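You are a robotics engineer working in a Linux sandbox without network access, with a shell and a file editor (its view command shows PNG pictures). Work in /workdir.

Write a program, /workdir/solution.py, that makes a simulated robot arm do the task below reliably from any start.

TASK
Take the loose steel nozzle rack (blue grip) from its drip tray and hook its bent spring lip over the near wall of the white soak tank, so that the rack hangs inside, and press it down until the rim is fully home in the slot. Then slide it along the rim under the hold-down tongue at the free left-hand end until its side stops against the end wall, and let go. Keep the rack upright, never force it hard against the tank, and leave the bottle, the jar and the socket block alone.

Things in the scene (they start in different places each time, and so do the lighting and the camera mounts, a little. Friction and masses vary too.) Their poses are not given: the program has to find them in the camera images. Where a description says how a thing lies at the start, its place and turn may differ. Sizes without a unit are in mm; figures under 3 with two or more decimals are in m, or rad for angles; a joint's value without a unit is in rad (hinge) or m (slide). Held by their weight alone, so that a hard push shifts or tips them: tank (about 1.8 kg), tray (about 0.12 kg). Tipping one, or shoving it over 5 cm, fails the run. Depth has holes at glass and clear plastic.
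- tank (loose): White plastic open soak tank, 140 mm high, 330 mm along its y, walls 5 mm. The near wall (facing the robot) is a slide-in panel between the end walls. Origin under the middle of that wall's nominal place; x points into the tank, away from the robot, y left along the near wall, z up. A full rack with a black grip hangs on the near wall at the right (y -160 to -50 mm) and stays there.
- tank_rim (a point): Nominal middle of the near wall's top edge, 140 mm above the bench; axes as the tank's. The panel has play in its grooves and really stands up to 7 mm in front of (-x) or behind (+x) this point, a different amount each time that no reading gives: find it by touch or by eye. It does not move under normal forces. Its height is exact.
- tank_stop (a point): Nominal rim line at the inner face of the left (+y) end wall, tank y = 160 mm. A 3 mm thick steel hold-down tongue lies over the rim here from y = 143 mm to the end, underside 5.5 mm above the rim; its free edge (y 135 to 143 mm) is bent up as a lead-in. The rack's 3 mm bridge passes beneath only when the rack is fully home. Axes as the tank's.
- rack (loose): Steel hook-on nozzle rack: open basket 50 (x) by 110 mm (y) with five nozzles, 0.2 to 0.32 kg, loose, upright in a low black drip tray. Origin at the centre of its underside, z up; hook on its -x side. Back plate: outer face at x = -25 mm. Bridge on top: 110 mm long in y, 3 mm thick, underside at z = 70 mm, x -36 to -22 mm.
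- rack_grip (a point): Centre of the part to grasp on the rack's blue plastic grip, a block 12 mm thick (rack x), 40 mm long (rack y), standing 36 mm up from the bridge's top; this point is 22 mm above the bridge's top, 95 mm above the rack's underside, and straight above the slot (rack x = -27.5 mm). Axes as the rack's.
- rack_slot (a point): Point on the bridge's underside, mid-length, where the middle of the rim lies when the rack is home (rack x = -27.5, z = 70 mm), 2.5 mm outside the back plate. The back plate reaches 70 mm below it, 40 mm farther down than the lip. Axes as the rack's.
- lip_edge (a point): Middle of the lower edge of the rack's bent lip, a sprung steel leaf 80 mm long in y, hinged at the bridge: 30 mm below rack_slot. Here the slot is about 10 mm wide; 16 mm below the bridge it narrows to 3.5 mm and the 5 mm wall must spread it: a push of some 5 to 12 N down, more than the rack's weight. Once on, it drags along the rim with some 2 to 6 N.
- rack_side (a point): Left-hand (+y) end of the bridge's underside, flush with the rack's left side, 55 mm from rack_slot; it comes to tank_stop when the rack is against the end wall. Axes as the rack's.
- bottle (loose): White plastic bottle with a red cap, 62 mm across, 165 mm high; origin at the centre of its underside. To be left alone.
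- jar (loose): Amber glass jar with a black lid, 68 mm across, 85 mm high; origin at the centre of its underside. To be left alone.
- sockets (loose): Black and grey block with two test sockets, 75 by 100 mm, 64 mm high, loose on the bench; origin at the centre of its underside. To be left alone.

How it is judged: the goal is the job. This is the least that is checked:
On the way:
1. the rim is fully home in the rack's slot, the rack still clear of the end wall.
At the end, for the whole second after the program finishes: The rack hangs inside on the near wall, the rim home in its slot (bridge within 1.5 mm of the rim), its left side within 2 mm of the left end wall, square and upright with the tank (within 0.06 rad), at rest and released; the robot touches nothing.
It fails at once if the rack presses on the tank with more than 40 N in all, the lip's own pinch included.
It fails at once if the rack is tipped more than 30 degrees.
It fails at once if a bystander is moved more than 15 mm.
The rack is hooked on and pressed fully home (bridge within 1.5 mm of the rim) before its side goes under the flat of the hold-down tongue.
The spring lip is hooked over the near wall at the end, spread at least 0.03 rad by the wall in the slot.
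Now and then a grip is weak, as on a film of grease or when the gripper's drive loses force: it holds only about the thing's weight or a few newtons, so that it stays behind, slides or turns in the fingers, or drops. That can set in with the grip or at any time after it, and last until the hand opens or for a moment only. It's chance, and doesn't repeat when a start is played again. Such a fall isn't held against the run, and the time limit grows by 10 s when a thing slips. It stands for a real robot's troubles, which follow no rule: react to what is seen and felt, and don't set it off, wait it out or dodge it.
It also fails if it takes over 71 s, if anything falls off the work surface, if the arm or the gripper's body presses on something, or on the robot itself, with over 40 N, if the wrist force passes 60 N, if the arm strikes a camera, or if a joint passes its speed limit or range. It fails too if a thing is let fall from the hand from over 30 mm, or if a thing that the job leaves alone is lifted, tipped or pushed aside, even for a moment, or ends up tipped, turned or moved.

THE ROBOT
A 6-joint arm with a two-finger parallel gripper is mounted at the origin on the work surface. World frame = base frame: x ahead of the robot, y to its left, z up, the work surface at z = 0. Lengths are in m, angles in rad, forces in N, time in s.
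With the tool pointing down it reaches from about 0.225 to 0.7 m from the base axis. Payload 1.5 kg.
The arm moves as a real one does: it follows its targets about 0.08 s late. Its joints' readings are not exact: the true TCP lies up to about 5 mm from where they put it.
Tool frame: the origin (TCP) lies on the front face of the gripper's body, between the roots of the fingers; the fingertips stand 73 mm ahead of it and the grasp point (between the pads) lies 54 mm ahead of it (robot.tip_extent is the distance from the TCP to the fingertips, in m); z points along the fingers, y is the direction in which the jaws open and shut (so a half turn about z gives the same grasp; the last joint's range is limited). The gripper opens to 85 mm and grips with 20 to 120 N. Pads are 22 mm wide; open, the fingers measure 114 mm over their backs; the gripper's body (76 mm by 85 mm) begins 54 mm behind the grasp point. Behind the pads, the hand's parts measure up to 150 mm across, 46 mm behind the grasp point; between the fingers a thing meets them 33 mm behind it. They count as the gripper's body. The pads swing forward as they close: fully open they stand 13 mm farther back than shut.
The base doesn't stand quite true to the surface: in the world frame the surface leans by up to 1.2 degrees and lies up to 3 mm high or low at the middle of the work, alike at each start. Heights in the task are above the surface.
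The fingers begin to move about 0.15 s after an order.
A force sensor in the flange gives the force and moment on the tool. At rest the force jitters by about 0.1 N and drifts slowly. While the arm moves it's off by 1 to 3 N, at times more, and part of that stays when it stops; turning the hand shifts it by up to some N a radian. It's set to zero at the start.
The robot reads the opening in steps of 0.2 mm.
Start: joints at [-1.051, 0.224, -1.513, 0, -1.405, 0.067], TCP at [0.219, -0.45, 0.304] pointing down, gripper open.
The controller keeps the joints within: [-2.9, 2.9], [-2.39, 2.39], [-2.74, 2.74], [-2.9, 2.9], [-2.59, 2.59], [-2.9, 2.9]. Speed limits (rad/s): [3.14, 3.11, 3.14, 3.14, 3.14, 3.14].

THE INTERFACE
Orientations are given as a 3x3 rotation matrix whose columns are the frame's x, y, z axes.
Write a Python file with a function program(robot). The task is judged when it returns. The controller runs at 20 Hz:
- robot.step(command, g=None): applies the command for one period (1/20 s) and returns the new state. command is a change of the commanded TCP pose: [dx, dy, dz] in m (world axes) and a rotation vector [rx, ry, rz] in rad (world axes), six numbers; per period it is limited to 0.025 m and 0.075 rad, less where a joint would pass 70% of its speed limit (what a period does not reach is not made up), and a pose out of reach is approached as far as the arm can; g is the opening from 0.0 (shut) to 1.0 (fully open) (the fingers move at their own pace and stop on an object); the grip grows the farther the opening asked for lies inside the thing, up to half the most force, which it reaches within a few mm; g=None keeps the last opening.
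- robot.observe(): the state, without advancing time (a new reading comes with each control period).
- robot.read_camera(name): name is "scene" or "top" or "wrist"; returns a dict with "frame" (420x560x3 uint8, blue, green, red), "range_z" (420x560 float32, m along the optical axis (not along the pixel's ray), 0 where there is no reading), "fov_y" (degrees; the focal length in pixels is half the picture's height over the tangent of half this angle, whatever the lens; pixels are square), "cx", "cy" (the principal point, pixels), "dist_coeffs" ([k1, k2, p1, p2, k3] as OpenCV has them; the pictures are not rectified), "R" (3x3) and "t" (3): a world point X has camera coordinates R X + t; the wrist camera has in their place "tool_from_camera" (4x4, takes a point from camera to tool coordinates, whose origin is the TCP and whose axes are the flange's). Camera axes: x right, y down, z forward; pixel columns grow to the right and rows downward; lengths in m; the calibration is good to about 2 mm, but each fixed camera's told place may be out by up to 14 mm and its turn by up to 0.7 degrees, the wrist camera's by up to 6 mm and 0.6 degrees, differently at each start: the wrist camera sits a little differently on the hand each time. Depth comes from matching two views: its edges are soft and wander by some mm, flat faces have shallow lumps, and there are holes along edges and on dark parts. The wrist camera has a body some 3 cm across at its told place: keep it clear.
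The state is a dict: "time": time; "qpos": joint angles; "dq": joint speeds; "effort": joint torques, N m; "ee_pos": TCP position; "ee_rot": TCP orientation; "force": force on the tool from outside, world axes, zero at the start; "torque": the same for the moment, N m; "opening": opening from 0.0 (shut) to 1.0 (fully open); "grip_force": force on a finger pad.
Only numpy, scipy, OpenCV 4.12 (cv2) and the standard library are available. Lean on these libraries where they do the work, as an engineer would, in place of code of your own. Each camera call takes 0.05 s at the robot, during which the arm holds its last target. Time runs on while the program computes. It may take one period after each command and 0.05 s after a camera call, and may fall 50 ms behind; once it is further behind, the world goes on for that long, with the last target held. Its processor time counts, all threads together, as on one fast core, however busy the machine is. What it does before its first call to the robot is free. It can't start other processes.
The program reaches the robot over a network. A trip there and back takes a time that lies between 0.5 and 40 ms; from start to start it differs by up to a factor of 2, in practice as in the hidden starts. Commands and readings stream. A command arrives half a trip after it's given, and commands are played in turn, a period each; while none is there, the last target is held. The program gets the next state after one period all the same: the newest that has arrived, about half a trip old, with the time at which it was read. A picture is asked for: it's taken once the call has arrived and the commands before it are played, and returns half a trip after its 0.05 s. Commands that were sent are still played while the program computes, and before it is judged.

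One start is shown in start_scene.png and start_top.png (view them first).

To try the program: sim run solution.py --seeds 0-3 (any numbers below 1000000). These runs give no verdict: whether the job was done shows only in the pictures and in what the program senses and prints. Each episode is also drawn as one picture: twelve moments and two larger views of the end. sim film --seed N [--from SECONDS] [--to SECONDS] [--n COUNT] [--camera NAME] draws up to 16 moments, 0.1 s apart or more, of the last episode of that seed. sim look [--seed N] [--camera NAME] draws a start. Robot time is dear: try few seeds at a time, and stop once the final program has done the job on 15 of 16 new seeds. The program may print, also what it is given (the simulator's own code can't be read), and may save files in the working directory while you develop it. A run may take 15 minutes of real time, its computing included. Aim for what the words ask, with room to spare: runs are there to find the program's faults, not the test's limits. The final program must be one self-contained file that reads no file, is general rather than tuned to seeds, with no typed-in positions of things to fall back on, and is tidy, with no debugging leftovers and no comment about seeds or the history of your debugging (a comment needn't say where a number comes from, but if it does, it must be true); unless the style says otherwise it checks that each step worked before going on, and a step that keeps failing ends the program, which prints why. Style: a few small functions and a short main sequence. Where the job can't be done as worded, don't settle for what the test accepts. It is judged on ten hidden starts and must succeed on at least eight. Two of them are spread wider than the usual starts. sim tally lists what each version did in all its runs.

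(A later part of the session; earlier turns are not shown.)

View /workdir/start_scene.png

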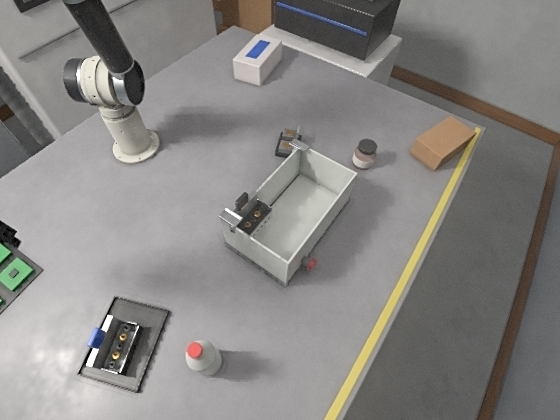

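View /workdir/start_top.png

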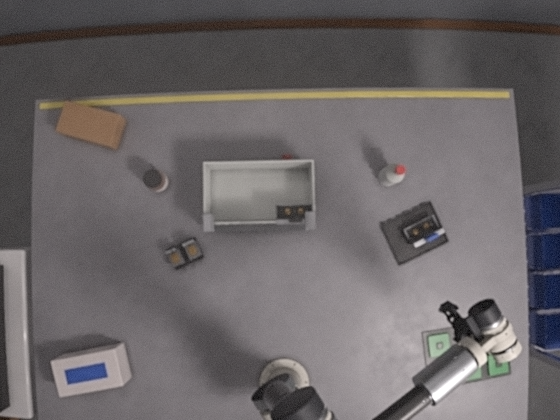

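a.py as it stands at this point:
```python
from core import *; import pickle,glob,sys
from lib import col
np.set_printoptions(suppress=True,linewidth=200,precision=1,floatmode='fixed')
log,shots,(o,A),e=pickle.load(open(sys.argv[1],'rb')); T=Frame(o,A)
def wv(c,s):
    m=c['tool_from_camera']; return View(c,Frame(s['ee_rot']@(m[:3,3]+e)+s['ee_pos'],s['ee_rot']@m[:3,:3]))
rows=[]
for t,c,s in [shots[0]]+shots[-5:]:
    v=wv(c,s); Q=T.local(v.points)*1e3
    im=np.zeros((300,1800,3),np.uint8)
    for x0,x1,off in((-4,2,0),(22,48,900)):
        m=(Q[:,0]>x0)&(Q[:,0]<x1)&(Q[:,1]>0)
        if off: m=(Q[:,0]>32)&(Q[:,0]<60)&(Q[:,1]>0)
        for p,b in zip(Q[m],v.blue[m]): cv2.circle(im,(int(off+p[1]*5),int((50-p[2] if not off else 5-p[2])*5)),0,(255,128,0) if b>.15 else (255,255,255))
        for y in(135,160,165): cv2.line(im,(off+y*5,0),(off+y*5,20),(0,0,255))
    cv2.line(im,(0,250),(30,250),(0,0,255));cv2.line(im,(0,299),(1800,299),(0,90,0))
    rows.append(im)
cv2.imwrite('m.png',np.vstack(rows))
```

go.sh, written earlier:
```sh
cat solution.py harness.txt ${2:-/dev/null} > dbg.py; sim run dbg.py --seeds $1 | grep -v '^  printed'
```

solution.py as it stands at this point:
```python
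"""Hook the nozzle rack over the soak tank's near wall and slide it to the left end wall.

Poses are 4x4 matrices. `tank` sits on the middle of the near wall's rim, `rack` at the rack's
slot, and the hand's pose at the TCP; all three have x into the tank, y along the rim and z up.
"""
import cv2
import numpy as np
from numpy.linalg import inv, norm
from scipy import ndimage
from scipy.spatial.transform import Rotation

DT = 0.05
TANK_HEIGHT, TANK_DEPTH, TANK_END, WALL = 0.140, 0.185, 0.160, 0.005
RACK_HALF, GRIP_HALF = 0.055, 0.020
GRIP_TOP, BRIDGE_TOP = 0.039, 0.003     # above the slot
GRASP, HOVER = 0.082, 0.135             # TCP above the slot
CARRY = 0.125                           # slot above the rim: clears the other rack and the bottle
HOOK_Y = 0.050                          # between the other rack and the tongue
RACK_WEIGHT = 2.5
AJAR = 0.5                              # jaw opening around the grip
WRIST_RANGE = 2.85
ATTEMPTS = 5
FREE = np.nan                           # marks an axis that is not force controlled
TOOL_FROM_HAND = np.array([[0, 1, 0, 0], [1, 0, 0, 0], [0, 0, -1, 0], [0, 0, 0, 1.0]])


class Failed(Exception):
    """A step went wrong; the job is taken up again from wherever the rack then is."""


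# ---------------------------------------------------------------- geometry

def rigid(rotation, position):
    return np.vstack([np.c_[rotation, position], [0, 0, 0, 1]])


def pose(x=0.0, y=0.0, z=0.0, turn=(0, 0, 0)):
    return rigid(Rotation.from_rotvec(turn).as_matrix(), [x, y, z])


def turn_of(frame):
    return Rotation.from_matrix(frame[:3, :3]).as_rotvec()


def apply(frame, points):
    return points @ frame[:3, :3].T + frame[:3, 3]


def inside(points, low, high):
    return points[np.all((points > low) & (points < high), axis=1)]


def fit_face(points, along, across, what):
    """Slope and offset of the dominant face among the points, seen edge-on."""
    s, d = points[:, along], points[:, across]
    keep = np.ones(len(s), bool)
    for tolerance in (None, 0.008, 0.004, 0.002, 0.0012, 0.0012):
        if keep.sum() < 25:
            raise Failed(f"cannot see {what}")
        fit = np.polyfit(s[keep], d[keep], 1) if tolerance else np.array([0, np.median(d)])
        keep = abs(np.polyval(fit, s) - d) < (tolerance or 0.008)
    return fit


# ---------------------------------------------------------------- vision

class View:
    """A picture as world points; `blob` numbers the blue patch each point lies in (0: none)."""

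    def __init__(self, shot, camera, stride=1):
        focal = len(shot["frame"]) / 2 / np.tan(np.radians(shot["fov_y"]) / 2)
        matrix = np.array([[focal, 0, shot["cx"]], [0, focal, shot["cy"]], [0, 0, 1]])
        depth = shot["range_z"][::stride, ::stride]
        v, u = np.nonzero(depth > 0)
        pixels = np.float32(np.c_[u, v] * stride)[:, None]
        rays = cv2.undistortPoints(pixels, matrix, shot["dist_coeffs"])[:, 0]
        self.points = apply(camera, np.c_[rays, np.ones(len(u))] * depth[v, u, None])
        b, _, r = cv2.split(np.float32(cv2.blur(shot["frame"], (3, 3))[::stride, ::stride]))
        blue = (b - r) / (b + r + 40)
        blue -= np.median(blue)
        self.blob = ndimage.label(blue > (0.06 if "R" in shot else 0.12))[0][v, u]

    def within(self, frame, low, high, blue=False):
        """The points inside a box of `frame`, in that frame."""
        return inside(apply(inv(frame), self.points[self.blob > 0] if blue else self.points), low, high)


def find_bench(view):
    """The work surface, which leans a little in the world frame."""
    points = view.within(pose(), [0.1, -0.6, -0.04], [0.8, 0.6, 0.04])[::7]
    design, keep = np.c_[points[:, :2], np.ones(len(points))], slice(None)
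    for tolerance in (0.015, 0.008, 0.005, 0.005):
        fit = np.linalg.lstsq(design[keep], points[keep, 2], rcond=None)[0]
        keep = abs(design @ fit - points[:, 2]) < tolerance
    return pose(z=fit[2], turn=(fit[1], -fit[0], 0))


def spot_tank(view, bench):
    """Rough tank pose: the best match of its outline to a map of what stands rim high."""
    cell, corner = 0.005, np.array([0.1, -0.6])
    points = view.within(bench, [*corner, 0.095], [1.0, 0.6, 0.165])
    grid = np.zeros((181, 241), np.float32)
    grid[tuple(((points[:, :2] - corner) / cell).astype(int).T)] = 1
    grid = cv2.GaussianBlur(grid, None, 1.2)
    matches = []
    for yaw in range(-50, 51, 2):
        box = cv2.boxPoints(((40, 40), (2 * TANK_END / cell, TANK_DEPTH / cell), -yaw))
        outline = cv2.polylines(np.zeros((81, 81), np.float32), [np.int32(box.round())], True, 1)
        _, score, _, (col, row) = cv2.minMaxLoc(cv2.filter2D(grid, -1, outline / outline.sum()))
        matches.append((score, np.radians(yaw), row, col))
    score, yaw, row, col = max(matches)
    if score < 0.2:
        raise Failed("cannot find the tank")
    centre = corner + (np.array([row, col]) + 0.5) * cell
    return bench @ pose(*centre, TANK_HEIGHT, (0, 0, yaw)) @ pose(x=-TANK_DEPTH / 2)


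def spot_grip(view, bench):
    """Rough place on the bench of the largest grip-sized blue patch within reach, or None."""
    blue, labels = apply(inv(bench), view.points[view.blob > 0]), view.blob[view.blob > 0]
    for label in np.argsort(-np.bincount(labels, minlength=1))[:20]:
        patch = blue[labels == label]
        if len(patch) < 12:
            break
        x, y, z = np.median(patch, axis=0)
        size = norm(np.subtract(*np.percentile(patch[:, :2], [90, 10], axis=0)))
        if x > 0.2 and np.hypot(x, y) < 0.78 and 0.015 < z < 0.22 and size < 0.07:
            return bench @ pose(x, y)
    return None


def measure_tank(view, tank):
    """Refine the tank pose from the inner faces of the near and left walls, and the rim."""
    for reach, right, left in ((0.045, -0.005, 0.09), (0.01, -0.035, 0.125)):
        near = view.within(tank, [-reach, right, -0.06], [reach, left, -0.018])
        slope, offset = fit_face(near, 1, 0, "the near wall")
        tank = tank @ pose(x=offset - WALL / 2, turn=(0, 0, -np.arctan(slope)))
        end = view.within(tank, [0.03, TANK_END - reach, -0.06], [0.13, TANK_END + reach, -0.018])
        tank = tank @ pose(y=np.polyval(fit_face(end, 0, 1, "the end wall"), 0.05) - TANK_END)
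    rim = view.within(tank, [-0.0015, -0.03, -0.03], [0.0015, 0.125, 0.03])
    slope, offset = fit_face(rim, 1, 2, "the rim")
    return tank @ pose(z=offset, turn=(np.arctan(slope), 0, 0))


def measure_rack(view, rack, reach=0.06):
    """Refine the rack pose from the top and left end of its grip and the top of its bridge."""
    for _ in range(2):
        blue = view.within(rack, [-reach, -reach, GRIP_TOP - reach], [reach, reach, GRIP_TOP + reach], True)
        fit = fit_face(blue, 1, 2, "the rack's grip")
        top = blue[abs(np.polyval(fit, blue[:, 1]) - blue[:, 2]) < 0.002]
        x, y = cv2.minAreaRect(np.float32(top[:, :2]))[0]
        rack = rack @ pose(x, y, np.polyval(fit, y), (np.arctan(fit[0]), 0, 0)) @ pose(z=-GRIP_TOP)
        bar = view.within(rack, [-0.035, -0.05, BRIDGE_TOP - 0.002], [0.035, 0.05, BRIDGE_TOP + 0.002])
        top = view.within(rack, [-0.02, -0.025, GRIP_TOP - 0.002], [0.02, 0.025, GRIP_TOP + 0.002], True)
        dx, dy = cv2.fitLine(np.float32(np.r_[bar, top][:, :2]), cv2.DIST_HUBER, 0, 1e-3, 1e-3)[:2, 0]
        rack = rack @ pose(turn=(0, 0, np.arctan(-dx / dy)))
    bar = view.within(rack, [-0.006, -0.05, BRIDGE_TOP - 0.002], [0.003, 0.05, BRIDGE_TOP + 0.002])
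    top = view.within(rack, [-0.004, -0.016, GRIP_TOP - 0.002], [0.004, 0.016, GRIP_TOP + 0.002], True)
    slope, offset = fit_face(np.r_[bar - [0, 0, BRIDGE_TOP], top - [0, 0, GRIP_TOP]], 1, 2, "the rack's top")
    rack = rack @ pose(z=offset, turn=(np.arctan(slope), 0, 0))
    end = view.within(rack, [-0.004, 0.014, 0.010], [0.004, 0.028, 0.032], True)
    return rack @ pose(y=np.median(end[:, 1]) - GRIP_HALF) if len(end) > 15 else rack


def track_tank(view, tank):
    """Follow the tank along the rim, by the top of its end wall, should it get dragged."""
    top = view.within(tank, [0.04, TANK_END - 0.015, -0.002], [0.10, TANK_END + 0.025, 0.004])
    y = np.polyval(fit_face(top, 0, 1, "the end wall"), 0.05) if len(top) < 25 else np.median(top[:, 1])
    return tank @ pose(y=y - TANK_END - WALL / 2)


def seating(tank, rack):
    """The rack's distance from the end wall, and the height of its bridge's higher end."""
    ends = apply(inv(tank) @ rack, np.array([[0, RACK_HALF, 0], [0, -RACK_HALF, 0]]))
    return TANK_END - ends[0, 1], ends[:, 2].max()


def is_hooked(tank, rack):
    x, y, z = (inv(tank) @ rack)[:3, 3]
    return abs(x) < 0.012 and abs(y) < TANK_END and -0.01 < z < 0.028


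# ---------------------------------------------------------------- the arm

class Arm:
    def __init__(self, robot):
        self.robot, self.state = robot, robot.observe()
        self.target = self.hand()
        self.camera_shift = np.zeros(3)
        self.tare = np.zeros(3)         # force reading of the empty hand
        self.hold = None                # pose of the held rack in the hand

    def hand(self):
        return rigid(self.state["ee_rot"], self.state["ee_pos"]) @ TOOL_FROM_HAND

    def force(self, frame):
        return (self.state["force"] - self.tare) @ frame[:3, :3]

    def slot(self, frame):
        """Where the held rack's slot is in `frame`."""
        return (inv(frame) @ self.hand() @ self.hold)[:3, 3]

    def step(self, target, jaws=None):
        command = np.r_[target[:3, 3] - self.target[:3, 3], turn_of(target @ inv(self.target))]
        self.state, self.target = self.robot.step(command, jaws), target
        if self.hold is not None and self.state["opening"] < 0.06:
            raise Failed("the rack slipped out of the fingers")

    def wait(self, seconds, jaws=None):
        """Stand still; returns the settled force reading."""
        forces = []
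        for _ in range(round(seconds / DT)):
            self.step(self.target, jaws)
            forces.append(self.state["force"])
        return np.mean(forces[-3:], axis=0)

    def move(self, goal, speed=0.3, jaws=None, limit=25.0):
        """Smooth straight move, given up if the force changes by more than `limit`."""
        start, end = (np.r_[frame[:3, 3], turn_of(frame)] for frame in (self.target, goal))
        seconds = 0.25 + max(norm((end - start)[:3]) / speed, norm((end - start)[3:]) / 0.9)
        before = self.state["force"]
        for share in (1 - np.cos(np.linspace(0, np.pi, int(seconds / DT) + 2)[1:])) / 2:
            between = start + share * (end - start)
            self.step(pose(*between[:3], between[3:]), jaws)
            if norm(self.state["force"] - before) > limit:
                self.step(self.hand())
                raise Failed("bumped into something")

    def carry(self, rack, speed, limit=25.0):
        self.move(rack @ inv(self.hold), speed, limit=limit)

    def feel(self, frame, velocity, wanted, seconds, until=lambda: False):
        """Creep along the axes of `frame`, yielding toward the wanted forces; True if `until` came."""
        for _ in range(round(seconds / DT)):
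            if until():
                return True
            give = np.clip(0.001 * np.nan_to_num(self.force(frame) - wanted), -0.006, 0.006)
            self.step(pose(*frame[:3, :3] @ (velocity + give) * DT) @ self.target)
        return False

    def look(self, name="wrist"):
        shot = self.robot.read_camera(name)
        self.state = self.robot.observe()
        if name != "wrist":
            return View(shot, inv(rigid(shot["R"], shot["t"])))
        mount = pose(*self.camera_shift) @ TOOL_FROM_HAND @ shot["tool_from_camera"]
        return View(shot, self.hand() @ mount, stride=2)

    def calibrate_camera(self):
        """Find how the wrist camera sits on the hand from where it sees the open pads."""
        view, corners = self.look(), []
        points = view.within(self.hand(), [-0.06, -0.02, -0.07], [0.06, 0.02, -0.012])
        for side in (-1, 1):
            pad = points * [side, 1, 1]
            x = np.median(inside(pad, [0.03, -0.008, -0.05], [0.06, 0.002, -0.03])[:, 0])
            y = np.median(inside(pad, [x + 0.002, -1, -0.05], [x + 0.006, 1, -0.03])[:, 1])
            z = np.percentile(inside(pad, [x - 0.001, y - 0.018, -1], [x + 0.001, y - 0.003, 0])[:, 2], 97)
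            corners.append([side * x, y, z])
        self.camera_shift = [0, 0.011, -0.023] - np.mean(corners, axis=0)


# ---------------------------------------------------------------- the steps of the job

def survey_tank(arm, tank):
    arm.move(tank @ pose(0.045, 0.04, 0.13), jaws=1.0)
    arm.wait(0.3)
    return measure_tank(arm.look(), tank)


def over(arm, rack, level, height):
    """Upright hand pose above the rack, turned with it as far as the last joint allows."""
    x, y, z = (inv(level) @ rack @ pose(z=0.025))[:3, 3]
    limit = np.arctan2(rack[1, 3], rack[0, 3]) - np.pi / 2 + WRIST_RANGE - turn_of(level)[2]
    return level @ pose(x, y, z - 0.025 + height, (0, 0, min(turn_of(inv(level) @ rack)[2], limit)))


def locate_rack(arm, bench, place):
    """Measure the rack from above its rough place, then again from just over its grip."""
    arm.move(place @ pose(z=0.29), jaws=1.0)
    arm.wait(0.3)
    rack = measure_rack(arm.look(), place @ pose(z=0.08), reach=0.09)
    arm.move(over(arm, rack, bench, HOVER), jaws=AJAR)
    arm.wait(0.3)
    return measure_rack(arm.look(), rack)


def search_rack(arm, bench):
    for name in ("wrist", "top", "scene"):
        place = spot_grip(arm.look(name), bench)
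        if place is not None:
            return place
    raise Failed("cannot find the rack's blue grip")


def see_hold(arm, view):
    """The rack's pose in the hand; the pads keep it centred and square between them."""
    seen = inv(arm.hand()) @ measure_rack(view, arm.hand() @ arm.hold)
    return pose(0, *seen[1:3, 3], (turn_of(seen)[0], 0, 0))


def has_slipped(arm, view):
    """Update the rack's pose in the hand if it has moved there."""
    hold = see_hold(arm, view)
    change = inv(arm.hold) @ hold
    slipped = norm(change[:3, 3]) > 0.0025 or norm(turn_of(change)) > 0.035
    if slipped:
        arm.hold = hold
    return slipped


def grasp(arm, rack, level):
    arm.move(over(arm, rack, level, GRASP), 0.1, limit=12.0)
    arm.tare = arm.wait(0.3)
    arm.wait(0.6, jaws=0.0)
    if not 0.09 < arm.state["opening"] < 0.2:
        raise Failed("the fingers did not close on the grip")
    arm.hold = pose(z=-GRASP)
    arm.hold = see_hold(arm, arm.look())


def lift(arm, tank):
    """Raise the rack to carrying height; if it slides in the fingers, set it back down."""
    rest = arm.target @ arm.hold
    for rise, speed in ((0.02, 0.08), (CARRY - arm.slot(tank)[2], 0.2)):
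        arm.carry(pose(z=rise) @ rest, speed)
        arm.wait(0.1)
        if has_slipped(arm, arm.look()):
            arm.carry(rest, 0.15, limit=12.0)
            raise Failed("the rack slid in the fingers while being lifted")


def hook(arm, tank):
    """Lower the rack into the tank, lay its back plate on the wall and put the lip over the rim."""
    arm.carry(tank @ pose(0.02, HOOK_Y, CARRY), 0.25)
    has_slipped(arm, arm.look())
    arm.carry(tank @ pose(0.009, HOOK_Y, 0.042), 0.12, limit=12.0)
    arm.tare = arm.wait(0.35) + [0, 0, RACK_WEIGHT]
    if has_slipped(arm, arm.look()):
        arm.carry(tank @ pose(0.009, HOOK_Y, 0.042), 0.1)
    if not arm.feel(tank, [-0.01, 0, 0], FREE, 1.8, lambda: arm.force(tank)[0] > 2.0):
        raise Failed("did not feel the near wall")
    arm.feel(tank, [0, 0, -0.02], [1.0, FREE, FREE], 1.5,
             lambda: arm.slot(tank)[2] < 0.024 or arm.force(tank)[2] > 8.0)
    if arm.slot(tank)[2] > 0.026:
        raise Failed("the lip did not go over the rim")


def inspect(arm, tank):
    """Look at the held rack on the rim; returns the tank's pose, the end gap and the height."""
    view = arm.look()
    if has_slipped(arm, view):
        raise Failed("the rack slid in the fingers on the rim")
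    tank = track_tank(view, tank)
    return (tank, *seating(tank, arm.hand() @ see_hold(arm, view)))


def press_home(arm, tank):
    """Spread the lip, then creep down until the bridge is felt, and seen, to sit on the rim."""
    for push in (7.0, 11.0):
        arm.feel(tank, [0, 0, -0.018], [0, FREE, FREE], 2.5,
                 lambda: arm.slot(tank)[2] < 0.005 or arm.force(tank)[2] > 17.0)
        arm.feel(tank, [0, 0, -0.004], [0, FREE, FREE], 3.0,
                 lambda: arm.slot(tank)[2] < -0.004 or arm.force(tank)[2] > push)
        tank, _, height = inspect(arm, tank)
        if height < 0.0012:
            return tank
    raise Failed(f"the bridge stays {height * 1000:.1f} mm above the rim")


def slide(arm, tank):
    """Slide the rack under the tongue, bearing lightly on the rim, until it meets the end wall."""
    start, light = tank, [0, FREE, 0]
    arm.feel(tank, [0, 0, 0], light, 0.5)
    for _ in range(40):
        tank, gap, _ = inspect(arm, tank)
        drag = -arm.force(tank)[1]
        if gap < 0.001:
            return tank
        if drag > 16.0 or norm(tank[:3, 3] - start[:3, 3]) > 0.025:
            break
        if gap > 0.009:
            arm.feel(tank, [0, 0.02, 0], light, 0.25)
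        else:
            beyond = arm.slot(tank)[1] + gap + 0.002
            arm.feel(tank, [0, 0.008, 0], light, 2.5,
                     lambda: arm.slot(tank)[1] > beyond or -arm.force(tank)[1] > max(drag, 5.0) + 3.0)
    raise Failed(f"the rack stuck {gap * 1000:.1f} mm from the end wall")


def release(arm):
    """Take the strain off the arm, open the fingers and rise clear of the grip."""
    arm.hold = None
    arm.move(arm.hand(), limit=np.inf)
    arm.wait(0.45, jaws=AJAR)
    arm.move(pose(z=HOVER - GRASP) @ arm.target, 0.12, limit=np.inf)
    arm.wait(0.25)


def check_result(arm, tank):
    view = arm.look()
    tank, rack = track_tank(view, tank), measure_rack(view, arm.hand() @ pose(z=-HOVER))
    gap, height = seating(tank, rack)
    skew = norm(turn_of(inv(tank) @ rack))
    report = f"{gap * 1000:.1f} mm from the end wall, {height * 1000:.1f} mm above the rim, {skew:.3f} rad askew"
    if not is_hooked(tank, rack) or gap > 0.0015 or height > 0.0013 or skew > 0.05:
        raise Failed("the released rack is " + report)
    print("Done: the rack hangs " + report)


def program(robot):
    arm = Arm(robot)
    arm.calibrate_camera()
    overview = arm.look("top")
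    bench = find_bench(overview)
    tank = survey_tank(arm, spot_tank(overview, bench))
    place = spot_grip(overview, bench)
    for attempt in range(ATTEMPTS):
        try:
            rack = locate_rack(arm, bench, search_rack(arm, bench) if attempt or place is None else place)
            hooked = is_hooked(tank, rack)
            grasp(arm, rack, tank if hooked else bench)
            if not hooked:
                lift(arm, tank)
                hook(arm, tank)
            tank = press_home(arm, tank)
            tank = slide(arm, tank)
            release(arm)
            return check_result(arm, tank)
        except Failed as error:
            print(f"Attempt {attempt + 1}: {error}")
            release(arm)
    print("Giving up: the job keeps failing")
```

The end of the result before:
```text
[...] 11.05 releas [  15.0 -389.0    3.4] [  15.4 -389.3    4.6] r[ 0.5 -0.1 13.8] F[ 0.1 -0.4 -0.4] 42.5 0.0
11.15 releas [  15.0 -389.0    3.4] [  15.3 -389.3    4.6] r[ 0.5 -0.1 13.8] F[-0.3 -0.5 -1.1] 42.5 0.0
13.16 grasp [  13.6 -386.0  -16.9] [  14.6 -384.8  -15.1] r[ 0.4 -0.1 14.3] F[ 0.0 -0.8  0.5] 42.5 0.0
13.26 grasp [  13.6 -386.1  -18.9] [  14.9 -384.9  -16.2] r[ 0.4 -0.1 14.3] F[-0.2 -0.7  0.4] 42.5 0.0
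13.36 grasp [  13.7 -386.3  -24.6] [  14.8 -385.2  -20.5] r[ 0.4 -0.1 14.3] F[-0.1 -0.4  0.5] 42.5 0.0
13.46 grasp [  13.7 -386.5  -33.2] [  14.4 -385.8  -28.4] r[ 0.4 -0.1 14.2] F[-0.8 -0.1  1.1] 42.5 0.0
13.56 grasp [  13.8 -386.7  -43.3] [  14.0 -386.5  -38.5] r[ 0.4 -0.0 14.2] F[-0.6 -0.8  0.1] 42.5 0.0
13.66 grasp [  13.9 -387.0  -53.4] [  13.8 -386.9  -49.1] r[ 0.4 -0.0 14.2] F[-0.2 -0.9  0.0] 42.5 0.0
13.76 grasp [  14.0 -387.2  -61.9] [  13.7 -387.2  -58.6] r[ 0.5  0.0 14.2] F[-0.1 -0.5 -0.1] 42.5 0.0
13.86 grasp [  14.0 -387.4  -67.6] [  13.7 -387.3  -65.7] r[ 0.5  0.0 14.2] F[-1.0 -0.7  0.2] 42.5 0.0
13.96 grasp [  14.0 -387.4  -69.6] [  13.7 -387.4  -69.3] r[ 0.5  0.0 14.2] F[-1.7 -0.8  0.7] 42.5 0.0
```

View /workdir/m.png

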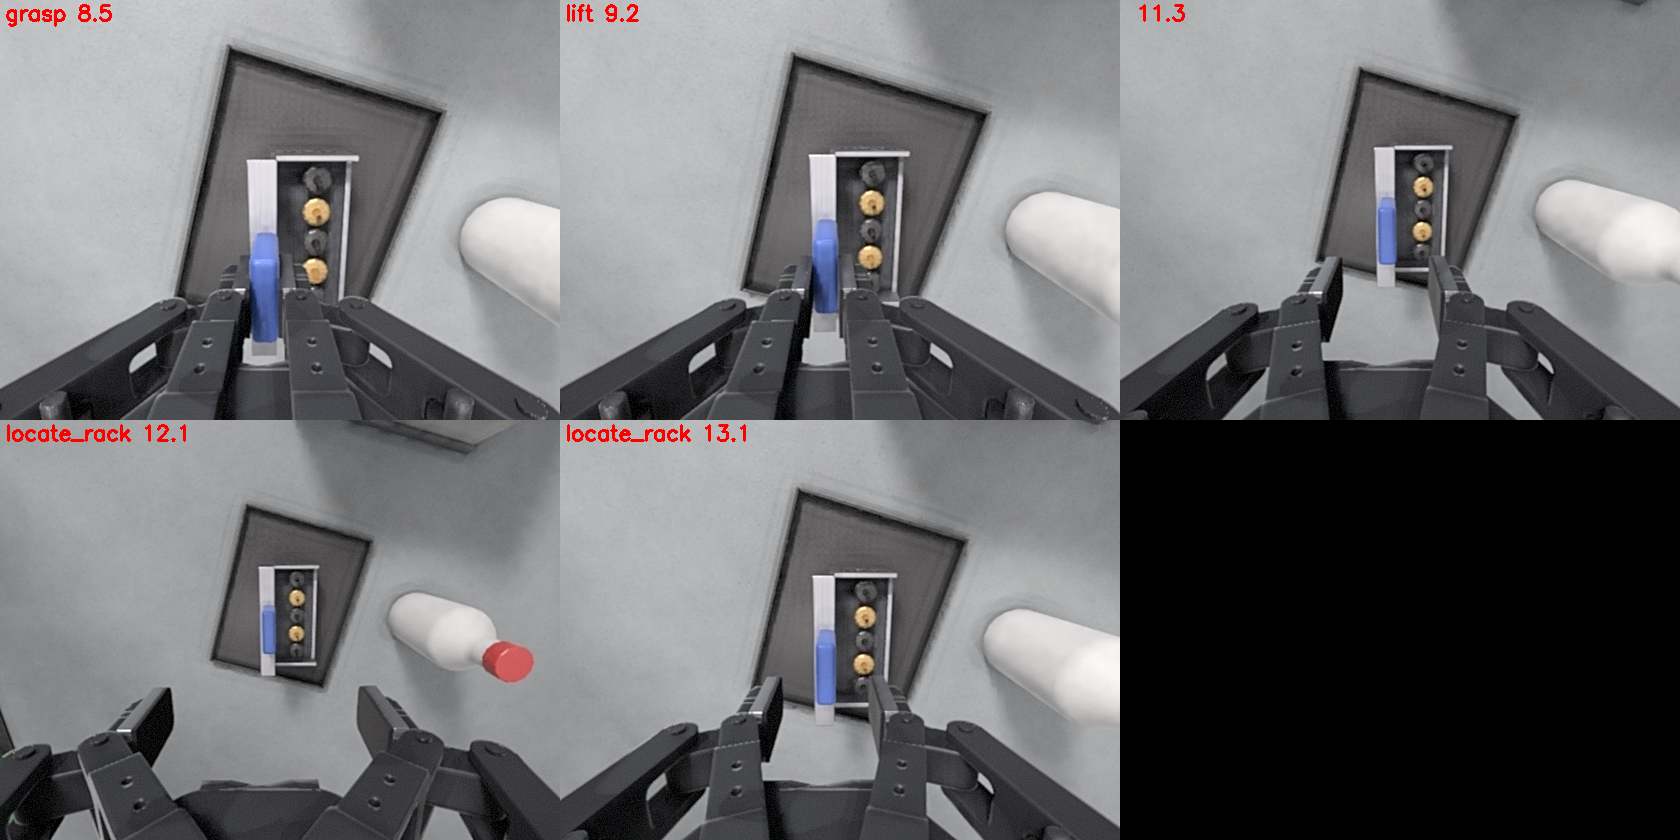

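```bash
cd /workdir; cat > a.py <<'E'
from solution import *; import pickle,sys
np.set_printoptions(suppress=True,linewidth=200,precision=1,floatmode='fixed')
for k in sys.argv[1:]:
  log,shots,ev,e=pickle.load(open('d/r_%s.pkl'%k,'rb')); T=[x[2] for x in ev if x[0]=='survey_tank'][0]
  print(k)
  for t,n,c,s in shots:
    if t not in('hook','press_home','slide','check_result'): continue
    H=rigid(s['ee_rot'],s['ee_pos'])@TOOL_FROM_HAND
    v=View(c,H@pose(*e)@TOOL_FROM_HAND@c['tool_from_camera'])
    top=v.within(T,[.04,.145,-.002],[.14,.19,.004]); tg=v.within(T,[-.04,.147,.006],[.04,.16,.011])
    if len(top)<30: continue
    f=np.polyfit(top[:,0]-.05,top[:,1],1)
    r=inv(T)@measure_rack(v,H@pose(z=-(HOVER if t=='check_result' else GRASP)))
    print('%.2f'%s['time'],t[:5],'hand y %.1f'%((inv(T)@H)[1,3]*1e3),'wall %.1f yaw %.2f'%(f[1]*1e3-162.5,np.degrees(f[0])),'tongue x',np.percentile(tg[:,0],[2,98])*1e3,'rack',r[:3,3]*1e3,np.degrees(turn_of(r)),'Tq',s['torque']@T[:3,:3]*100)
E
python3 a.py 3713 2878 6898
```

```text
3713
11.93 hook hand y 48.7 wall -2.3 yaw 0.07 tongue x [-14.8  32.1] rack [ 19.4  50.6 127.8] [-0.0 -0.2  0.7] Tq [-5.8  3.0  6.2]
13.32 hook hand y 48.0 wall 0.1 yaw 0.09 tongue x [-15.7  33.1] rack [ 8.6 50.1 42.3] [0.1 0.0 0.9] Tq [2.8 5.1 5.5]
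17.54 press hand y 47.7 wall 0.4 yaw 0.04 tongue x [-16.3  32.4] rack [-0.1 49.7  0.1] [0.1 0.0 1.1] Tq [37.0 56.2 15.6]
18.12 slide hand y 47.7 wall 0.3 yaw 0.14 tongue x [-16.2  32.5] rack [-0.5 49.8  0.1] [0.1 0.0 0.8] Tq [41.4 56.6 14.8]
18.45 slide hand y 48.2 wall 0.7 yaw 0.02 tongue x [-16.4  32.3] rack [-1.0 50.1  0.1] [0.1 0.0 1.0] Tq [-58.7 -43.7  28.3]
18.77 slide hand y 55.9 wall 5.0 yaw -0.52 tongue x [-16.7  32.0] rack [-1.8 57.8  1.6] [-0.1  0.1  0.5] Tq [-63.2  -0.0 -24.2]
19.10 slide hand y 61.8 wall 4.6 yaw -0.49 tongue x [-16.3  32.4] rack [-1.8 63.7  2.2] [-0.2  0.1  0.7] Tq [-68.1 -17.8 -31.8]
19.43 slide hand y 67.0 wall 5.4 yaw -0.32 tongue x [-16.6  31.7] rack [-2.0 69.0  1.5] [-0.1  0.2  0.6] Tq [-70.4 -22.7 -32.3]
19.75 slide hand y 72.5 wall 5.6 yaw -0.29 tongue x [-16.5  31.8] rack [-2.0 74.6  0.3] [0.1 0.2 0.5] Tq [-50.5  44.0 -20.4]
20.07 slide hand y 77.4 wall 5.5 yaw -0.33 tongue x [-16.8  31.4] rack [-2.0 79.5  0.3] [0.1 0.0 0.5] Tq [-57.7  60.9 -18.0]
20.41 slide hand y 82.4 wall 5.8 yaw -0.47 tongue x [-16.8  31.4] rack [-2.0 84.4  0.3] [ 0.1 -0.1  0.6] Tq [-68.9  31.7 -23.4]
20.73 slide hand y 87.2 wall 5.7 yaw -0.39 tongue x [-16.9  31.3] rack [-1.9 89.1  0.3] [ 0.0 -0.1  0.7] Tq [-81.3   5.0 -26.6]
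21.07 slide hand y 92.5 wall 5.9 yaw -0.36 tongue x [-16.9  31.7] rack [-2.0 94.5  0.4] [-0.0 -0.1 -0.0] Tq [-82.8  -5.0 -29.1]
21.39 slide hand y 97.4 wall 6.3 yaw -0.36 tongue x [-16.6  31.8] rack [-2.0 99.4  0.4] [ 0.0 -0.1 -0.1] Tq [-77.6   3.6 -27.2]
21.72 slide hand y 102.4 wall 6.4 yaw -0.35 tongue x [-16.6  31.7] rack [ -1.9 104.3   0.5] [-0.0 -0.1 -0.0] Tq [-76.7 -14.7 -29.6]
22.99 slide hand y 112.1 wall 9.3 yaw -0.51 tongue x [-16.6  32.0] rack [ -1.8 114.1   0.5] [-0.1 -0.0 -1.9] Tq [-90.7   8.6 -40.4]
24.77 check hand y 110.8 wall 9.4 yaw -0.82 tongue x [-16.9  32.1] rack [ -1.2 114.3   0.3] [ 0.2 -0.1 -1.2] Tq [2.1 1.6 6.2]
2878
13.03 hook hand y 50.8 wall -0.1 yaw 0.25 tongue x [-10.8  35.2] rack [ 19.7  50.2 125.4] [ 0.2 -0.0  1.4] Tq [4.8 4.0 1.7]
14.39 hook hand y 50.6 wall -0.3 yaw -0.23 tongue x [-12.2  35.9] rack [ 9.2 50.0 42.6] [0.2 0.0 1.1] Tq [-0.1  6.7  1.6]
18.66 press hand y 50.3 wall -0.1 yaw -0.20 tongue x [-12.3  36.2] rack [ 0.4 49.6 -0.5] [0.1 0.0 1.4] Tq [ 7.7 67.5  6.7]
19.23 slide hand y 50.3 wall 0.0 yaw -0.44 tongue x [-12.4  36.1] rack [ 0.7 49.7 -0.5] [0.1 0.0 1.6] Tq [11.0 58.7  7.2]
19.54 slide hand y 50.7 wall 0.1 yaw -0.28 tongue x [-12.3  36.0] rack [ 0.5 49.9 -0.5] [0.0 0.0 1.2] Tq [-93.5 -30.2  34.7]
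19.86 slide hand y 54.7 wall 3.1 yaw -0.21 tongue x [-11.0  37.0] rack [ 0.8 54.0 -0.5] [0.0 0.0 0.8] Tq [-92.4  45.5  -3.8]
20.18 slide hand y 61.3 wall 4.4 yaw -0.50 tongue x [-11.4  36.8] rack [ 0.6 60.5  0.8] [-0.1  0.0  1.2] Tq [-78.4 -35.7 -21.2]
20.49 slide hand y 69.3 wall 5.7 yaw -0.67 tongue x [-11.8  36.4] rack [ 0.2 68.6  3.5] [-0.0  0.0  0.9] Tq [-88.6 -24.1 -41.4]
20.81 slide hand y 74.7 wall 6.0 yaw -0.71 tongue x [-11.6  36.3] rack [ 0.1 73.7  3.4] [-0.1  0.1  1.0] Tq [-88.0 -21.5 -43.9]
21.12 slide hand y 79.7 wall 6.0 yaw -0.61 tongue x [-12.0  36.1] rack [ 0.2 78.9  3.3] [-0.1  0.1  1.1] Tq [-91.3 -19.9 -43.1]
21.44 slide hand y 85.0 wall 6.2 yaw -0.82 tongue x [-11.7  36.4] rack [ 0.4 84.3  3.0] [-0.0  0.0  1.1] Tq [-75.6  31.2 -37.2]
21.76 slide hand y 90.2 wall 6.0 yaw -0.53 tongue x [-11.6  36.4] rack [ 0.5 89.5  1.9] [ 0.1 -0.0  0.9] Tq [-67.9  46.6 -33.8]
22.07 slide hand y 95.2 wall 6.2 yaw -0.83 tongue x [-11.5  36.4] rack [ 0.2 94.6  1.2] [ 0.1 -0.0  1.1] Tq [-72.4  32.1 -36.0]
22.39 slide hand y 100.1 wall 6.4 yaw -0.75 tongue x [-11.3  36.5] rack [ 0.6 99.4  0.2] [ 0.1 -0.0  0.5] Tq [-80.4   1.7 -40.3]
22.71 slide hand y 105.1 wall 6.3 yaw -0.62 tongue x [-11.2  36.5] rack [  0.2 104.6  -0.3] [ 0.0 -0.0 -0.1] Tq [-92.0 -19.2 -42.7]
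23.98 slide hand y 114.8 wall 8.4 yaw -0.68 tongue x [-11.4  36.7] rack [  0.7 114.1  -0.3] [-0.1  0.0 -1.0] Tq [-102.6   -0.9  -52.6]
25.74 check hand y 114.0 wall 8.3 yaw -0.89 tongue x [-11.8  35.8] rack [  0.2 113.7  -0.1] [-0.5 -0.0 -0.7] Tq [-1.6  2.5  1.1]
6898
12.30 hook hand y 48.9 wall -2.3 yaw 0.14 tongue x [-18.1  29.2] rack [ 20.0  49.6 125.2] [0.0 0.1 0.9] Tq [-7.0  2.4  1.6]
13.68 hook hand y 49.2 wall -1.0 yaw 0.45 tongue x [-19.3  28.4] rack [ 9.2 50.0 42.6] [0.2 0.0 1.0] Tq [-1.4  4.3  1.2]
17.80 press hand y 49.4 wall -0.6 yaw 0.11 tongue x [-20.3  28.4] rack [-0.0 50.0  0.0] [0.0 0.0 1.7] Tq [-6.8 23.0 42.7]
18.38 slide hand y 49.4 wall -0.6 yaw 0.19 tongue x [-20.4  28.3] rack [ 0.1 50.3  0.0] [-0.0  0.0  1.3] Tq [-5.9 22.9 43.4]
18.72 slide hand y 49.8 wall -0.4 yaw 0.13 tongue x [-20.3  28.2] rack [ 0.1 50.6  0.1] [-0.0 -0.0  1.1] Tq [-46.6 -39.2  50.8]
19.04 slide hand y 57.1 wall 3.4 yaw -0.53 tongue x [-19.4  28.7] rack [-0.8 57.5  1.2] [-0.1  0.2  0.7] Tq [-56.8  64.8 -10.3]
19.37 slide hand y 63.2 wall 3.0 yaw -0.75 tongue x [-19.4  28.7] rack [-0.8 63.8  1.8] [-0.1  0.1  0.7] Tq [-71.3  24.3 -20.8]
19.70 slide hand y 68.3 wall 3.0 yaw -0.62 tongue x [-19.4  28.5] rack [-0.8 69.0  1.2] [-0.1  0.1  0.6] Tq [-78.8  -5.0 -23.8]
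20.03 slide hand y 73.8 wall 3.3 yaw -0.73 tongue x [-19.7  28.7] rack [-0.8 74.5  0.3] [0.0 0.1 0.9] Tq [-74.0  14.5 -22.6]
20.37 slide hand y 78.9 wall 3.2 yaw -0.47 tongue x [-19.4  28.5] rack [-0.5 79.6  0.0] [-0.0  0.0  0.8] Tq [-91.0  59.6 -18.4]
20.69 slide hand y 83.7 wall 3.2 yaw -0.59 tongue x [-19.4  28.3] rack [-0.7 84.5  0.0] [ 0.0 -0.0  0.8] Tq [-99.8  22.5 -20.9]
21.02 slide hand y 89.2 wall 3.4 yaw -0.66 tongue x [-19.6  28.3] rack [-0.6 90.0  0.0] [-0.0 -0.1  0.0] Tq [-101.5   35.3  -20.3]
21.36 slide hand y 94.2 wall 3.5 yaw -0.67 tongue x [-19.4  28.4] rack [-0.7 95.0  0.1] [ 0.1 -0.2 -0.2] Tq [-96.5 -19.0 -22.1]
21.69 slide hand y 98.9 wall 4.9 yaw -0.66 tongue x [-19.6  28.1] rack [-1.0 99.6  0.0] [-0.0 -0.0  0.8] Tq [-107.9    9.0  -26.8]
22.02 slide hand y 103.8 wall 4.9 yaw -0.75 tongue x [-19.8  28.2] rack [ -1.0 104.5   0.0] [-0.1 -0.0 -0.1] Tq [-101.6   -1.8  -29.1]
23.04 slide hand y 111.6 wall 7.1 yaw -1.14 tongue x [-19.4  29.0] rack [ -0.6 112.1   0.0] [-0.2 -0.0 -0.9] Tq [-104.0    1.1  -43.5]
24.82 check hand y 110.8 wall 6.7 yaw -0.93 tongue x [-18.7  28.5] rack [ -0.2 112.5   0.2] [-0.3 -0.1 -1.5] Tq [-1.0 -1.4  1.0]
```

```bash
cd /workdir; cat > edit.py <<'E'
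import re
s=open('solution.py').read()
def rep(a,b):
    global s
    assert s.count(a)==1,a
    s=s.replace(a,b)
def fn(name,new):
    global s
    s,n=re.subn(r'def %s\(.*?(?=\n\n\n|\Z)'%name,lambda m:new.strip('\n'),s,1,flags=re.S); assert n
rep('import cv2\n','from contextlib import suppress\n\nimport cv2\n')
rep("HOOK_Y = 0.050                          # between the other rack and the tongue","HOOK_Y = 0.070                          # the rack's side stays 10 mm short of the tongue\nTRAVEL = 0.29                           # height at which the empty hand clears everything")
rep("GRIP_TOP, BRIDGE_TOP = 0.039, 0.003     # above the slot","GRIP_TOP, BRIDGE_TOP = 0.039, 0.003     # above the slot\nBRIDGE_X = -0.0015                      # middle of the bridge, from the slot\nTONGUE_TOP = 0.0085                     # above the rim")
rep("np.r_[bar, top][:, :2]), cv2.DIST_HUBER, 0, 1e-3, 1e-3)[:2, 0]","spine[:, :2]), cv2.DIST_HUBER, 0, 1e-3, 1e-3)[:2, 0]")
rep("        dx, dy = cv2.fitLine","        spine = np.r_[bar - [BRIDGE_X, 0, 0], top]\n        dx, dy = cv2.fitLine")
rep("bar = view.within(rack, [-0.035, -0.05, BRIDGE_TOP - 0.002], [0.035, 0.05, BRIDGE_TOP + 0.002])","bar = view.within(rack, [-0.035, -0.05, BRIDGE_TOP - 0.0015], [0.035, 0.05, BRIDGE_TOP + 0.0015])")
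rep("return bench @ pose(x, y)\n","return bench @ pose(x, y, z - GRIP_TOP)\n")
rep("Rough place on the bench of the largest grip-sized blue patch within reach, or None.","Rough place of the rack, by the largest grip-sized blue patch within reach, or None.")
fn('track_tank','''
def track_tank(view, tank):
    """Bring the tank pose up to date by the tops of its end wall and tongue: it drags easily."""
    wall = view.within(tank, [0.045, TANK_END - 0.015, -0.0025], [0.10, TANK_END + 0.03, 0.004])
    if len(wall) < 15:
        raise Failed("cannot see the end wall")
    tank = tank @ pose(y=np.median(wall[:, 1]) - TANK_END - WALL / 2)
    tongue = view.within(tank, [-0.01, 0.146, 0.004], [0.015, 0.158, 0.014])
    return tank @ pose(z=np.median(tongue[:, 2]) - TONGUE_TOP) if len(tongue) > 15 else tank
''')
a=s.index('    def move(self'); b=s.index('    def look(self')
s=s[:a]+'''    def move(self, goal, speed=0.3, jaws=None, limit=25.0, until=lambda: False):
        """Smooth straight move, given up if the force changes by more than `limit`."""
        start, end = (np.r_[frame[:3, 3], turn_of(frame)] for frame in (self.target, goal))
        seconds = 0.25 + max(norm((end - start)[:3]) / speed, norm((end - start)[3:]) / 0.9)
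        before = self.state["force"]
        for share in (1 - np.cos(np.linspace(0, np.pi, int(seconds / DT) + 2)[1:])) / 2:
            between = start + share * (end - start)
            self.step(pose(*between[:3], between[3:]), jaws)
            if norm(self.state["force"] - before) > limit:
                self.step(self.hand())
                raise Failed("bumped into something")
            if until():
                break

    def carry(self, rack, speed, **options):
        self.move(rack @ inv(self.hold), speed, **options)

    def feel(self, frame, velocity, seconds, until=lambda: False, lean=0.0):
        """Creep along `frame`'s axes, yielding in x to keep the force at `lean`; True if `until` came."""
        for _ in range(round(seconds / DT)):
            if until():
                return True
            give = 0.0 if lean is None else np.clip(0.0007 * (self.force(frame)[0] - lean), -0.004, 0.004)
            self.step(pose(*frame[:3, :3] @ np.add(velocity, [give, 0, 0]) * DT) @ self.target)
        return False

    def grip_is_weak(self):
        return self.state["grip_force"] < 30.0

'''+s[b:]
rep("FREE = np.nan                           # marks an axis that is not force controlled\n","")
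rep("self.hold = None                # pose of the held rack in the hand","self.hold = None                # pose of the held rack in the hand\n        self.rest = None                # where it was picked up")
rep('''    arm.move(place @ pose(z=0.29), jaws=1.0)
    arm.wait(0.3)
    rack = measure_rack(arm.look(), place @ pose(z=0.08), reach=0.09)''','''    arm.move(over(place, bench, max(TRAVEL - place[2, 3], 0.18)), jaws=1.0)
    arm.wait(0.3)
    rack = measure_rack(arm.look(), place, reach=0.09)''')
s=s.replace('over(arm, ','over(')
fn('grasp','''
def grasp(arm, rack, level):
    arm.move(over(rack, level, GRASP), 0.1, limit=12.0)
    arm.tare = arm.wait(0.3)
    arm.wait(0.6, jaws=0.0)
    if not 0.09 < arm.state["opening"] < 0.2 or arm.grip_is_weak():
        raise Failed("the fingers have no firm hold of the grip")
    arm.hold, arm.rest = pose(z=-GRASP), rack
    arm.hold = see_hold(arm, arm.look())
    arm.rest = arm.target @ arm.hold
''')
fn('lift','''
def lift(arm, tank):
    """Raise the rack a little, then to carrying height, checking the hold each time."""
    for rise, speed in ((0.02, 0.08), (CARRY - arm.slot(tank)[2], 0.25)):
        arm.carry(pose(z=rise) @ arm.rest, speed, until=arm.grip_is_weak)
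        if arm.grip_is_weak() or has_slipped(arm, arm.look()):
            raise Failed("the grip gave way while lifting")
''')
fn('hook','''
def hook(arm, tank):
    """Lower the rack into the tank, lay its back plate on the wall and put the lip over the rim."""
    arm.carry(tank @ pose(0.016, HOOK_Y - 0.01, CARRY), 0.28)
    has_slipped(arm, arm.look())
    beside_wall = tank @ pose(0.007, HOOK_Y, 0.042)
    arm.carry(beside_wall, 0.14, limit=12.0)
    arm.tare = arm.wait(0.35) + [0, 0, RACK_WEIGHT]
    if has_slipped(arm, arm.look()):
        arm.carry(beside_wall, 0.1, limit=12.0)
    if not arm.feel(tank, [-0.01, 0, 0], 1.6, lambda: arm.force(tank)[0] > 2.0, lean=None):
        raise Failed("did not feel the near wall")
    arm.feel(tank, [0, 0, -0.02], 1.5, lambda: arm.slot(tank)[2] < 0.024 or arm.force(tank)[2] > 8.0, lean=1.0)
    if arm.slot(tank)[2] > 0.026:
        raise Failed("the lip did not go over the rim")
''')
fn('press_home','''
def press_home(arm, tank):
    """Spread the lip, then creep down until the bridge is felt, and seen, to sit on the rim."""
    rack = arm.target @ arm.hold
    tilt = turn_of(inv(tank) @ rack)[0]
    if abs(tilt) > 0.015:
        arm.carry(rack @ pose(turn=(-tilt, 0, 0)), 0.1, limit=15.0)
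    for push in (6.0, 10.0):
        arm.feel(tank, [0, 0, -0.018], 2.5, lambda: arm.slot(tank)[2] < 0.005 or arm.force(tank)[2] > 17.0)
        arm.feel(tank, [0, 0, -0.004], 3.0, lambda: arm.slot(tank)[2] < -0.003 or arm.force(tank)[2] > push)
        rise = (inv(tank) @ arm.hand())[2, 3] - (inv(tank) @ arm.target)[2, 3]
        arm.step(pose(z=rise) @ arm.target)
        tank, _, height = inspect(arm, tank)
        if height < 0.001:
            return tank
    raise Failed(f"the bridge stays {height * 1000:.1f} mm above the rim")
''')
fn('slide','''
def slide(arm, tank):
    """Slide the rack, its weight on the hand, under the tongue until it meets the end wall."""
    start = tank
    # A slight twist keeps the off-centre drag from slewing the tank.
    arm.step(arm.target @ pose(z=0.0002, turn=(0, 0, 0.008)))
    for _ in range(30):
        tank, gap, height = inspect(arm, tank)
        drag = -arm.force(tank)[1]
        if gap < 0.0008:
            return tank
        if drag > 15.0 or norm(tank[:3, 3] - start[:3, 3]) > 0.025:
            break
        if height > 0.0012:
            tank = press_home(arm, tank)
        elif gap > 0.009:
            arm.feel(tank, [0, 0.02, 0], 0.25)
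        else:
            beyond = arm.slot(tank)[1] + gap + 0.001
            arm.feel(tank, [0, 0.008, 0], 2.5,
                     lambda: arm.slot(tank)[1] > beyond or -arm.force(tank)[1] > max(drag, 5.0) + 3.0)
    raise Failed(f"the rack stuck {gap * 1000:.1f} mm from the end wall")
''')
fn('program','''
def put_back(arm, tank):
    """Set the held rack down where it was picked up."""
    if norm((arm.hand() @ arm.hold - arm.rest)[:2, 3]) > 0.02:
        arm.carry(pose(z=CARRY - arm.slot(tank)[2]) @ arm.target @ arm.hold, 0.2)
        arm.carry(pose(z=CARRY - (inv(tank) @ arm.rest)[2, 3]) @ arm.rest, 0.28)
    has_slipped(arm, arm.look())
    arm.carry(pose(z=0.012) @ arm.rest, 0.25, limit=8.0)
    has_slipped(arm, arm.look())
    arm.carry(arm.rest, 0.06, limit=8.0)


def back_off(arm, tank):
    """After a failed step, leave the rack supported and bring the empty hand up."""
    with suppress(Failed):
        if arm.hold is not None and not is_hooked(tank, arm.hand() @ arm.hold):
            put_back(arm, tank)
    release(arm)
    arm.move(pose(z=max(TRAVEL - arm.target[2, 3], 0)) @ arm.target, jaws=1.0)
    arm.wait(0.2)


def program(robot):
    arm = Arm(robot)
    arm.calibrate_camera()
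    overview = arm.look("top")
    bench = find_bench(overview)
    tank, place = spot_tank(overview, bench), spot_grip(overview, bench)
    for attempt in range(ATTEMPTS):
        try:
            if attempt or place is None:
                place = search_rack(arm, bench)
            if not is_hooked(tank, place):
                tank = survey_tank(arm, tank)
            rack = locate_rack(arm, bench, place)
            grasp(arm, rack, bench)
            if not is_hooked(tank, rack):
                lift(arm, tank)
                hook(arm, tank)
            tank = press_home(arm, tank)
            tank = slide(arm, tank)
            tank = press_home(arm, tank)
            release(arm)
            return check_result(arm, tank)
        except Failed as error:
            print(f"Attempt {attempt + 1}: {error}")
            back_off(arm, tank)
    print("Giving up: the job keeps failing")
''')
rep('''        if self.hold is not None and self.state["opening"] < 0.06:
''','''        if self.hold is not None and self.state["opening"] < 0.06:
            self.hold = None
''')
s=s.replace('grasp(arm, rack, level)','grasp(arm, rack, bench)').replace('over(rack, level, ','over(rack, bench, ').replace('inv(level)','inv(bench)').replace('turn_of(level)[2]','0').replace('return level @','return bench @').replace(' + WRIST_RANGE - 0',' + WRIST_RANGE')
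open('solution.py','w').write(s.rstrip()+'\n')
E
python3 edit.py; sh go.sh 1-5
```

```text
seed 1: ran (23.62 s, 0.26 s of it while the program computed)
  peaks (forces smoothed over 0.04 s; joint_speed as a share of its limit): {'wrist_N': 23.17, 'joint_speed': 0.33}
    Done: the rack hangs 0.1 mm from the end wall, -0.1 mm above the rim, 0.024 rad askew
    key 3713 cam [ 3.7  2.8 -1.2] tank [533.7 -13.3 135.6] [-1.4 -0.1 12.9] rack (array([407.2, 275.4,  61.9]), array([-1.5, -0.2, -4. ]))
      hook min [-1.7 -0.7 -4.6] med [ 1.5  0.  -2.9] max [ 4.2  0.7 -1.6]  press_home min [-2.4 -9.3 -2.9] med [-0.7  0.1 -0.2] max [ 3.1  2.5 18.1]  slide min [ -3.3 -10.4   9.6] med [-0.2 -9.5 18.2] max [ 1.3  2.4 20.1]
      gap [35.  35.3 35.2 33.4 28.9 23.8 19.2 13.7  9.   4.1  0.4  0.3] 
      hgt [-0.  -0.1  0.1 -0.  -0.1 -0.1 -0.1  0.2 -0.1 -0.1 -0.1 -0. ] tank moved 4.3
seed 2: ran (23.92 s, 0.21 s of it while the program computed)
  peaks (forces smoothed over 0.04 s; joint_speed as a share of its limit): {'wrist_N': 21.09, 'joint_speed': 0.27}
    Done: the rack hangs 0.1 mm from the end wall, 0.0 mm above the rim, 0.025 rad askew
    key 7148 cam [-1.2  4.5 -0.2] tank [497.1   8.9 134.8] [ -1.3  -0.6 -12.1] rack (array([530.9, 403.8,  60.7]), array([-1.4, -0.7, -6.5]))
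      hook min [-0.3 -0.4 -3.9] med [ 0.8  0.2 -2.7] max [ 3.6  1.2 -1.7]  press_home min [-3.3 -9.2 -2.4] med [-1.   0.6  1. ] max [ 2.8  1.6 15.9]  slide min [ -5.4 -10.4   9.7] med [-0.7 -9.4 16.2] max [ 1.   1.4 19.7]
      gap [34.3 34.5 34.3 32.8 27.4 22.8 17.6 12.6  8.1  0.1  0.1] 
      hgt [ 0.2  0.2 -0.   0.  -0.1 -0.   0.   0.   0.  -0.   0. ] tank moved 2.8
seed 3: ran (41.26 s, 0.29 s of it while the program computed)
  peaks (forces smoothed over 0.04 s; joint_speed as a share of its limit): {'wrist_N': 22.75, 'joint_speed': 0.24}
    Attempt 1: the rack stuck 20.0 mm from the end wall
    Attempt 2: the released rack is -0.7 mm from the end wall, 0.2 mm above the rim, 0.050 rad askew
    Done: the rack hangs -0.5 mm from the end wall, 0.2 mm above the rim, 0.011 rad askew
    key 2834 cam [-0.8 -0.4 -3.9] tank [572.8 -90.  137.1] [-1.2 -0.2  2.3] rack (array([ 387.1, -446.2,   75. ]), array([-0.9, -0.3, -7.1]))
      hook min [-0.8 -0.9 -3.8] med [ 1.1  0.  -2.5] max [ 4.5  0.5 -0.8]  press_home min [-2.9 -7.1 -1.9] med [-0.1  1.   1.9] max [ 3.1  2.9 10.5]  slide min [ -3.  -11.2  -1.5] med [ 0.1 -6.7  6.3] max [ 2.6  1.5 21.3]
      gap [35.1 35.2 35.1 32.9 28.7 24.3 22.7 21.  20.7 19.9 19.8 20.  18.9 20.  19.8 15.7 11.4  6.9 -1.1 -0.9 -1.  -0.8 -1.3] 
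      hgt [0.2 0.1 0.3 0.3 0.3 0.1 0.3 0.3 0.1 0.2 0.1 0.3 0.2 0.1 0.2 0.4 0.3 0.3 0.3 0.2 0.2 0.3 0.1] tank moved 30.900000000000002
seed 4: ran (24.52 s, 0.23 s of it while the program computed)
  peaks (forces smoothed over 0.04 s; joint_speed as a share of its limit): {'wrist_N': 24.26, 'joint_speed': 0.42}
    Done: the rack hangs -1.1 mm from the end wall, 0.2 mm above the rim, 0.004 rad askew
    key 8394 cam [-0.6 -1.2  4.2] tank [498.4 107.6 133.6] [ -1.3  -0.3 -11.9] rack (array([ 447. , -254.5,   72.5]), array([-1. ,  0.1, 27.6]))
      hook min [-0.4 -1.9 -4.3] med [ 1.1 -0.3 -2. ] max [ 5.   0.3 -0.8]  press_home min [ -3.6 -11.9  -2. ] med [-0.6 -0.3  1.6] max [ 3.7  0.4 18.8]  slide min [ -5.6 -13.1   7.3] med [ -0.7 -12.3  19.1] max [ 0.4 -0.1 21.6]
      gap [35.2 35.3 35.2 32.5 27.9 23.3 17.9 13.2  8.5 -0.6 -0.1] 
      hgt [0.1 0.3 0.4 0.2 0.2 0.1 0.2 0.  0.2 0.1 0.3] tank moved 3.7
seed 5: ran (24.93 s, 0.2 s of it while the program computed)
  peaks (forces smoothed over 0.04 s; joint_speed as a share of its limit): {'wrist_N': 19.93, 'joint_speed': 0.26}
    Done: the rack hangs 0.1 mm from the end wall, 0.3 mm above the rim, 0.009 rad askew
    key 8780 cam [-1.8 -3.9  3.2] tank [518.8 -37.6 136.7] [-1.1 -0.3 -6.5] rack (array([ 487.2, -476. ,   76.8]), array([-0.9, -0.4, -9.2]))
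      hook min [-0.4 -0.7 -3.6] med [ 1.3  0.2 -2.4] max [ 4.6  0.6 -0.7]  press_home min [-3.  -9.7 -1.8] med [-0.7  0.1  1.6] max [ 3.9  2.6 15.2]  slide min [ -2.1 -11.3   6.6] med [ -0.5 -10.2  16.1] max [ 1.4  2.6 17.1]
      gap [34.9 35.  34.3 33.1 28.  22.5 18.1 12.9  8.7  0.  -0.2] 
      hgt [0.5 0.3 0.3 0.4 0.3 0.2 0.3 0.7 0.2 0.2 0.4] tank moved 3.0
seed 1 drawn, picture: /workdir/pics/film_15_1.png
seed 2 drawn, picture: /workdir/pics/film_15_2.png
seed 3 drawn, picture: /workdir/pics/film_15_3.png
seed 4 drawn, picture: /workdir/pics/film_15_4.png
seed 5 drawn, picture: /workdir/pics/film_15_5.png
5 run
/workdir/edit.py:9: DeprecationWarning: 'count' is passed as positional argument
  s,n=re.subn(r'def %s\(.*?(?=\n\n\n|\Z)'%name,lambda m:new.strip('\n'),s,1,flags=re.S); assert n
```

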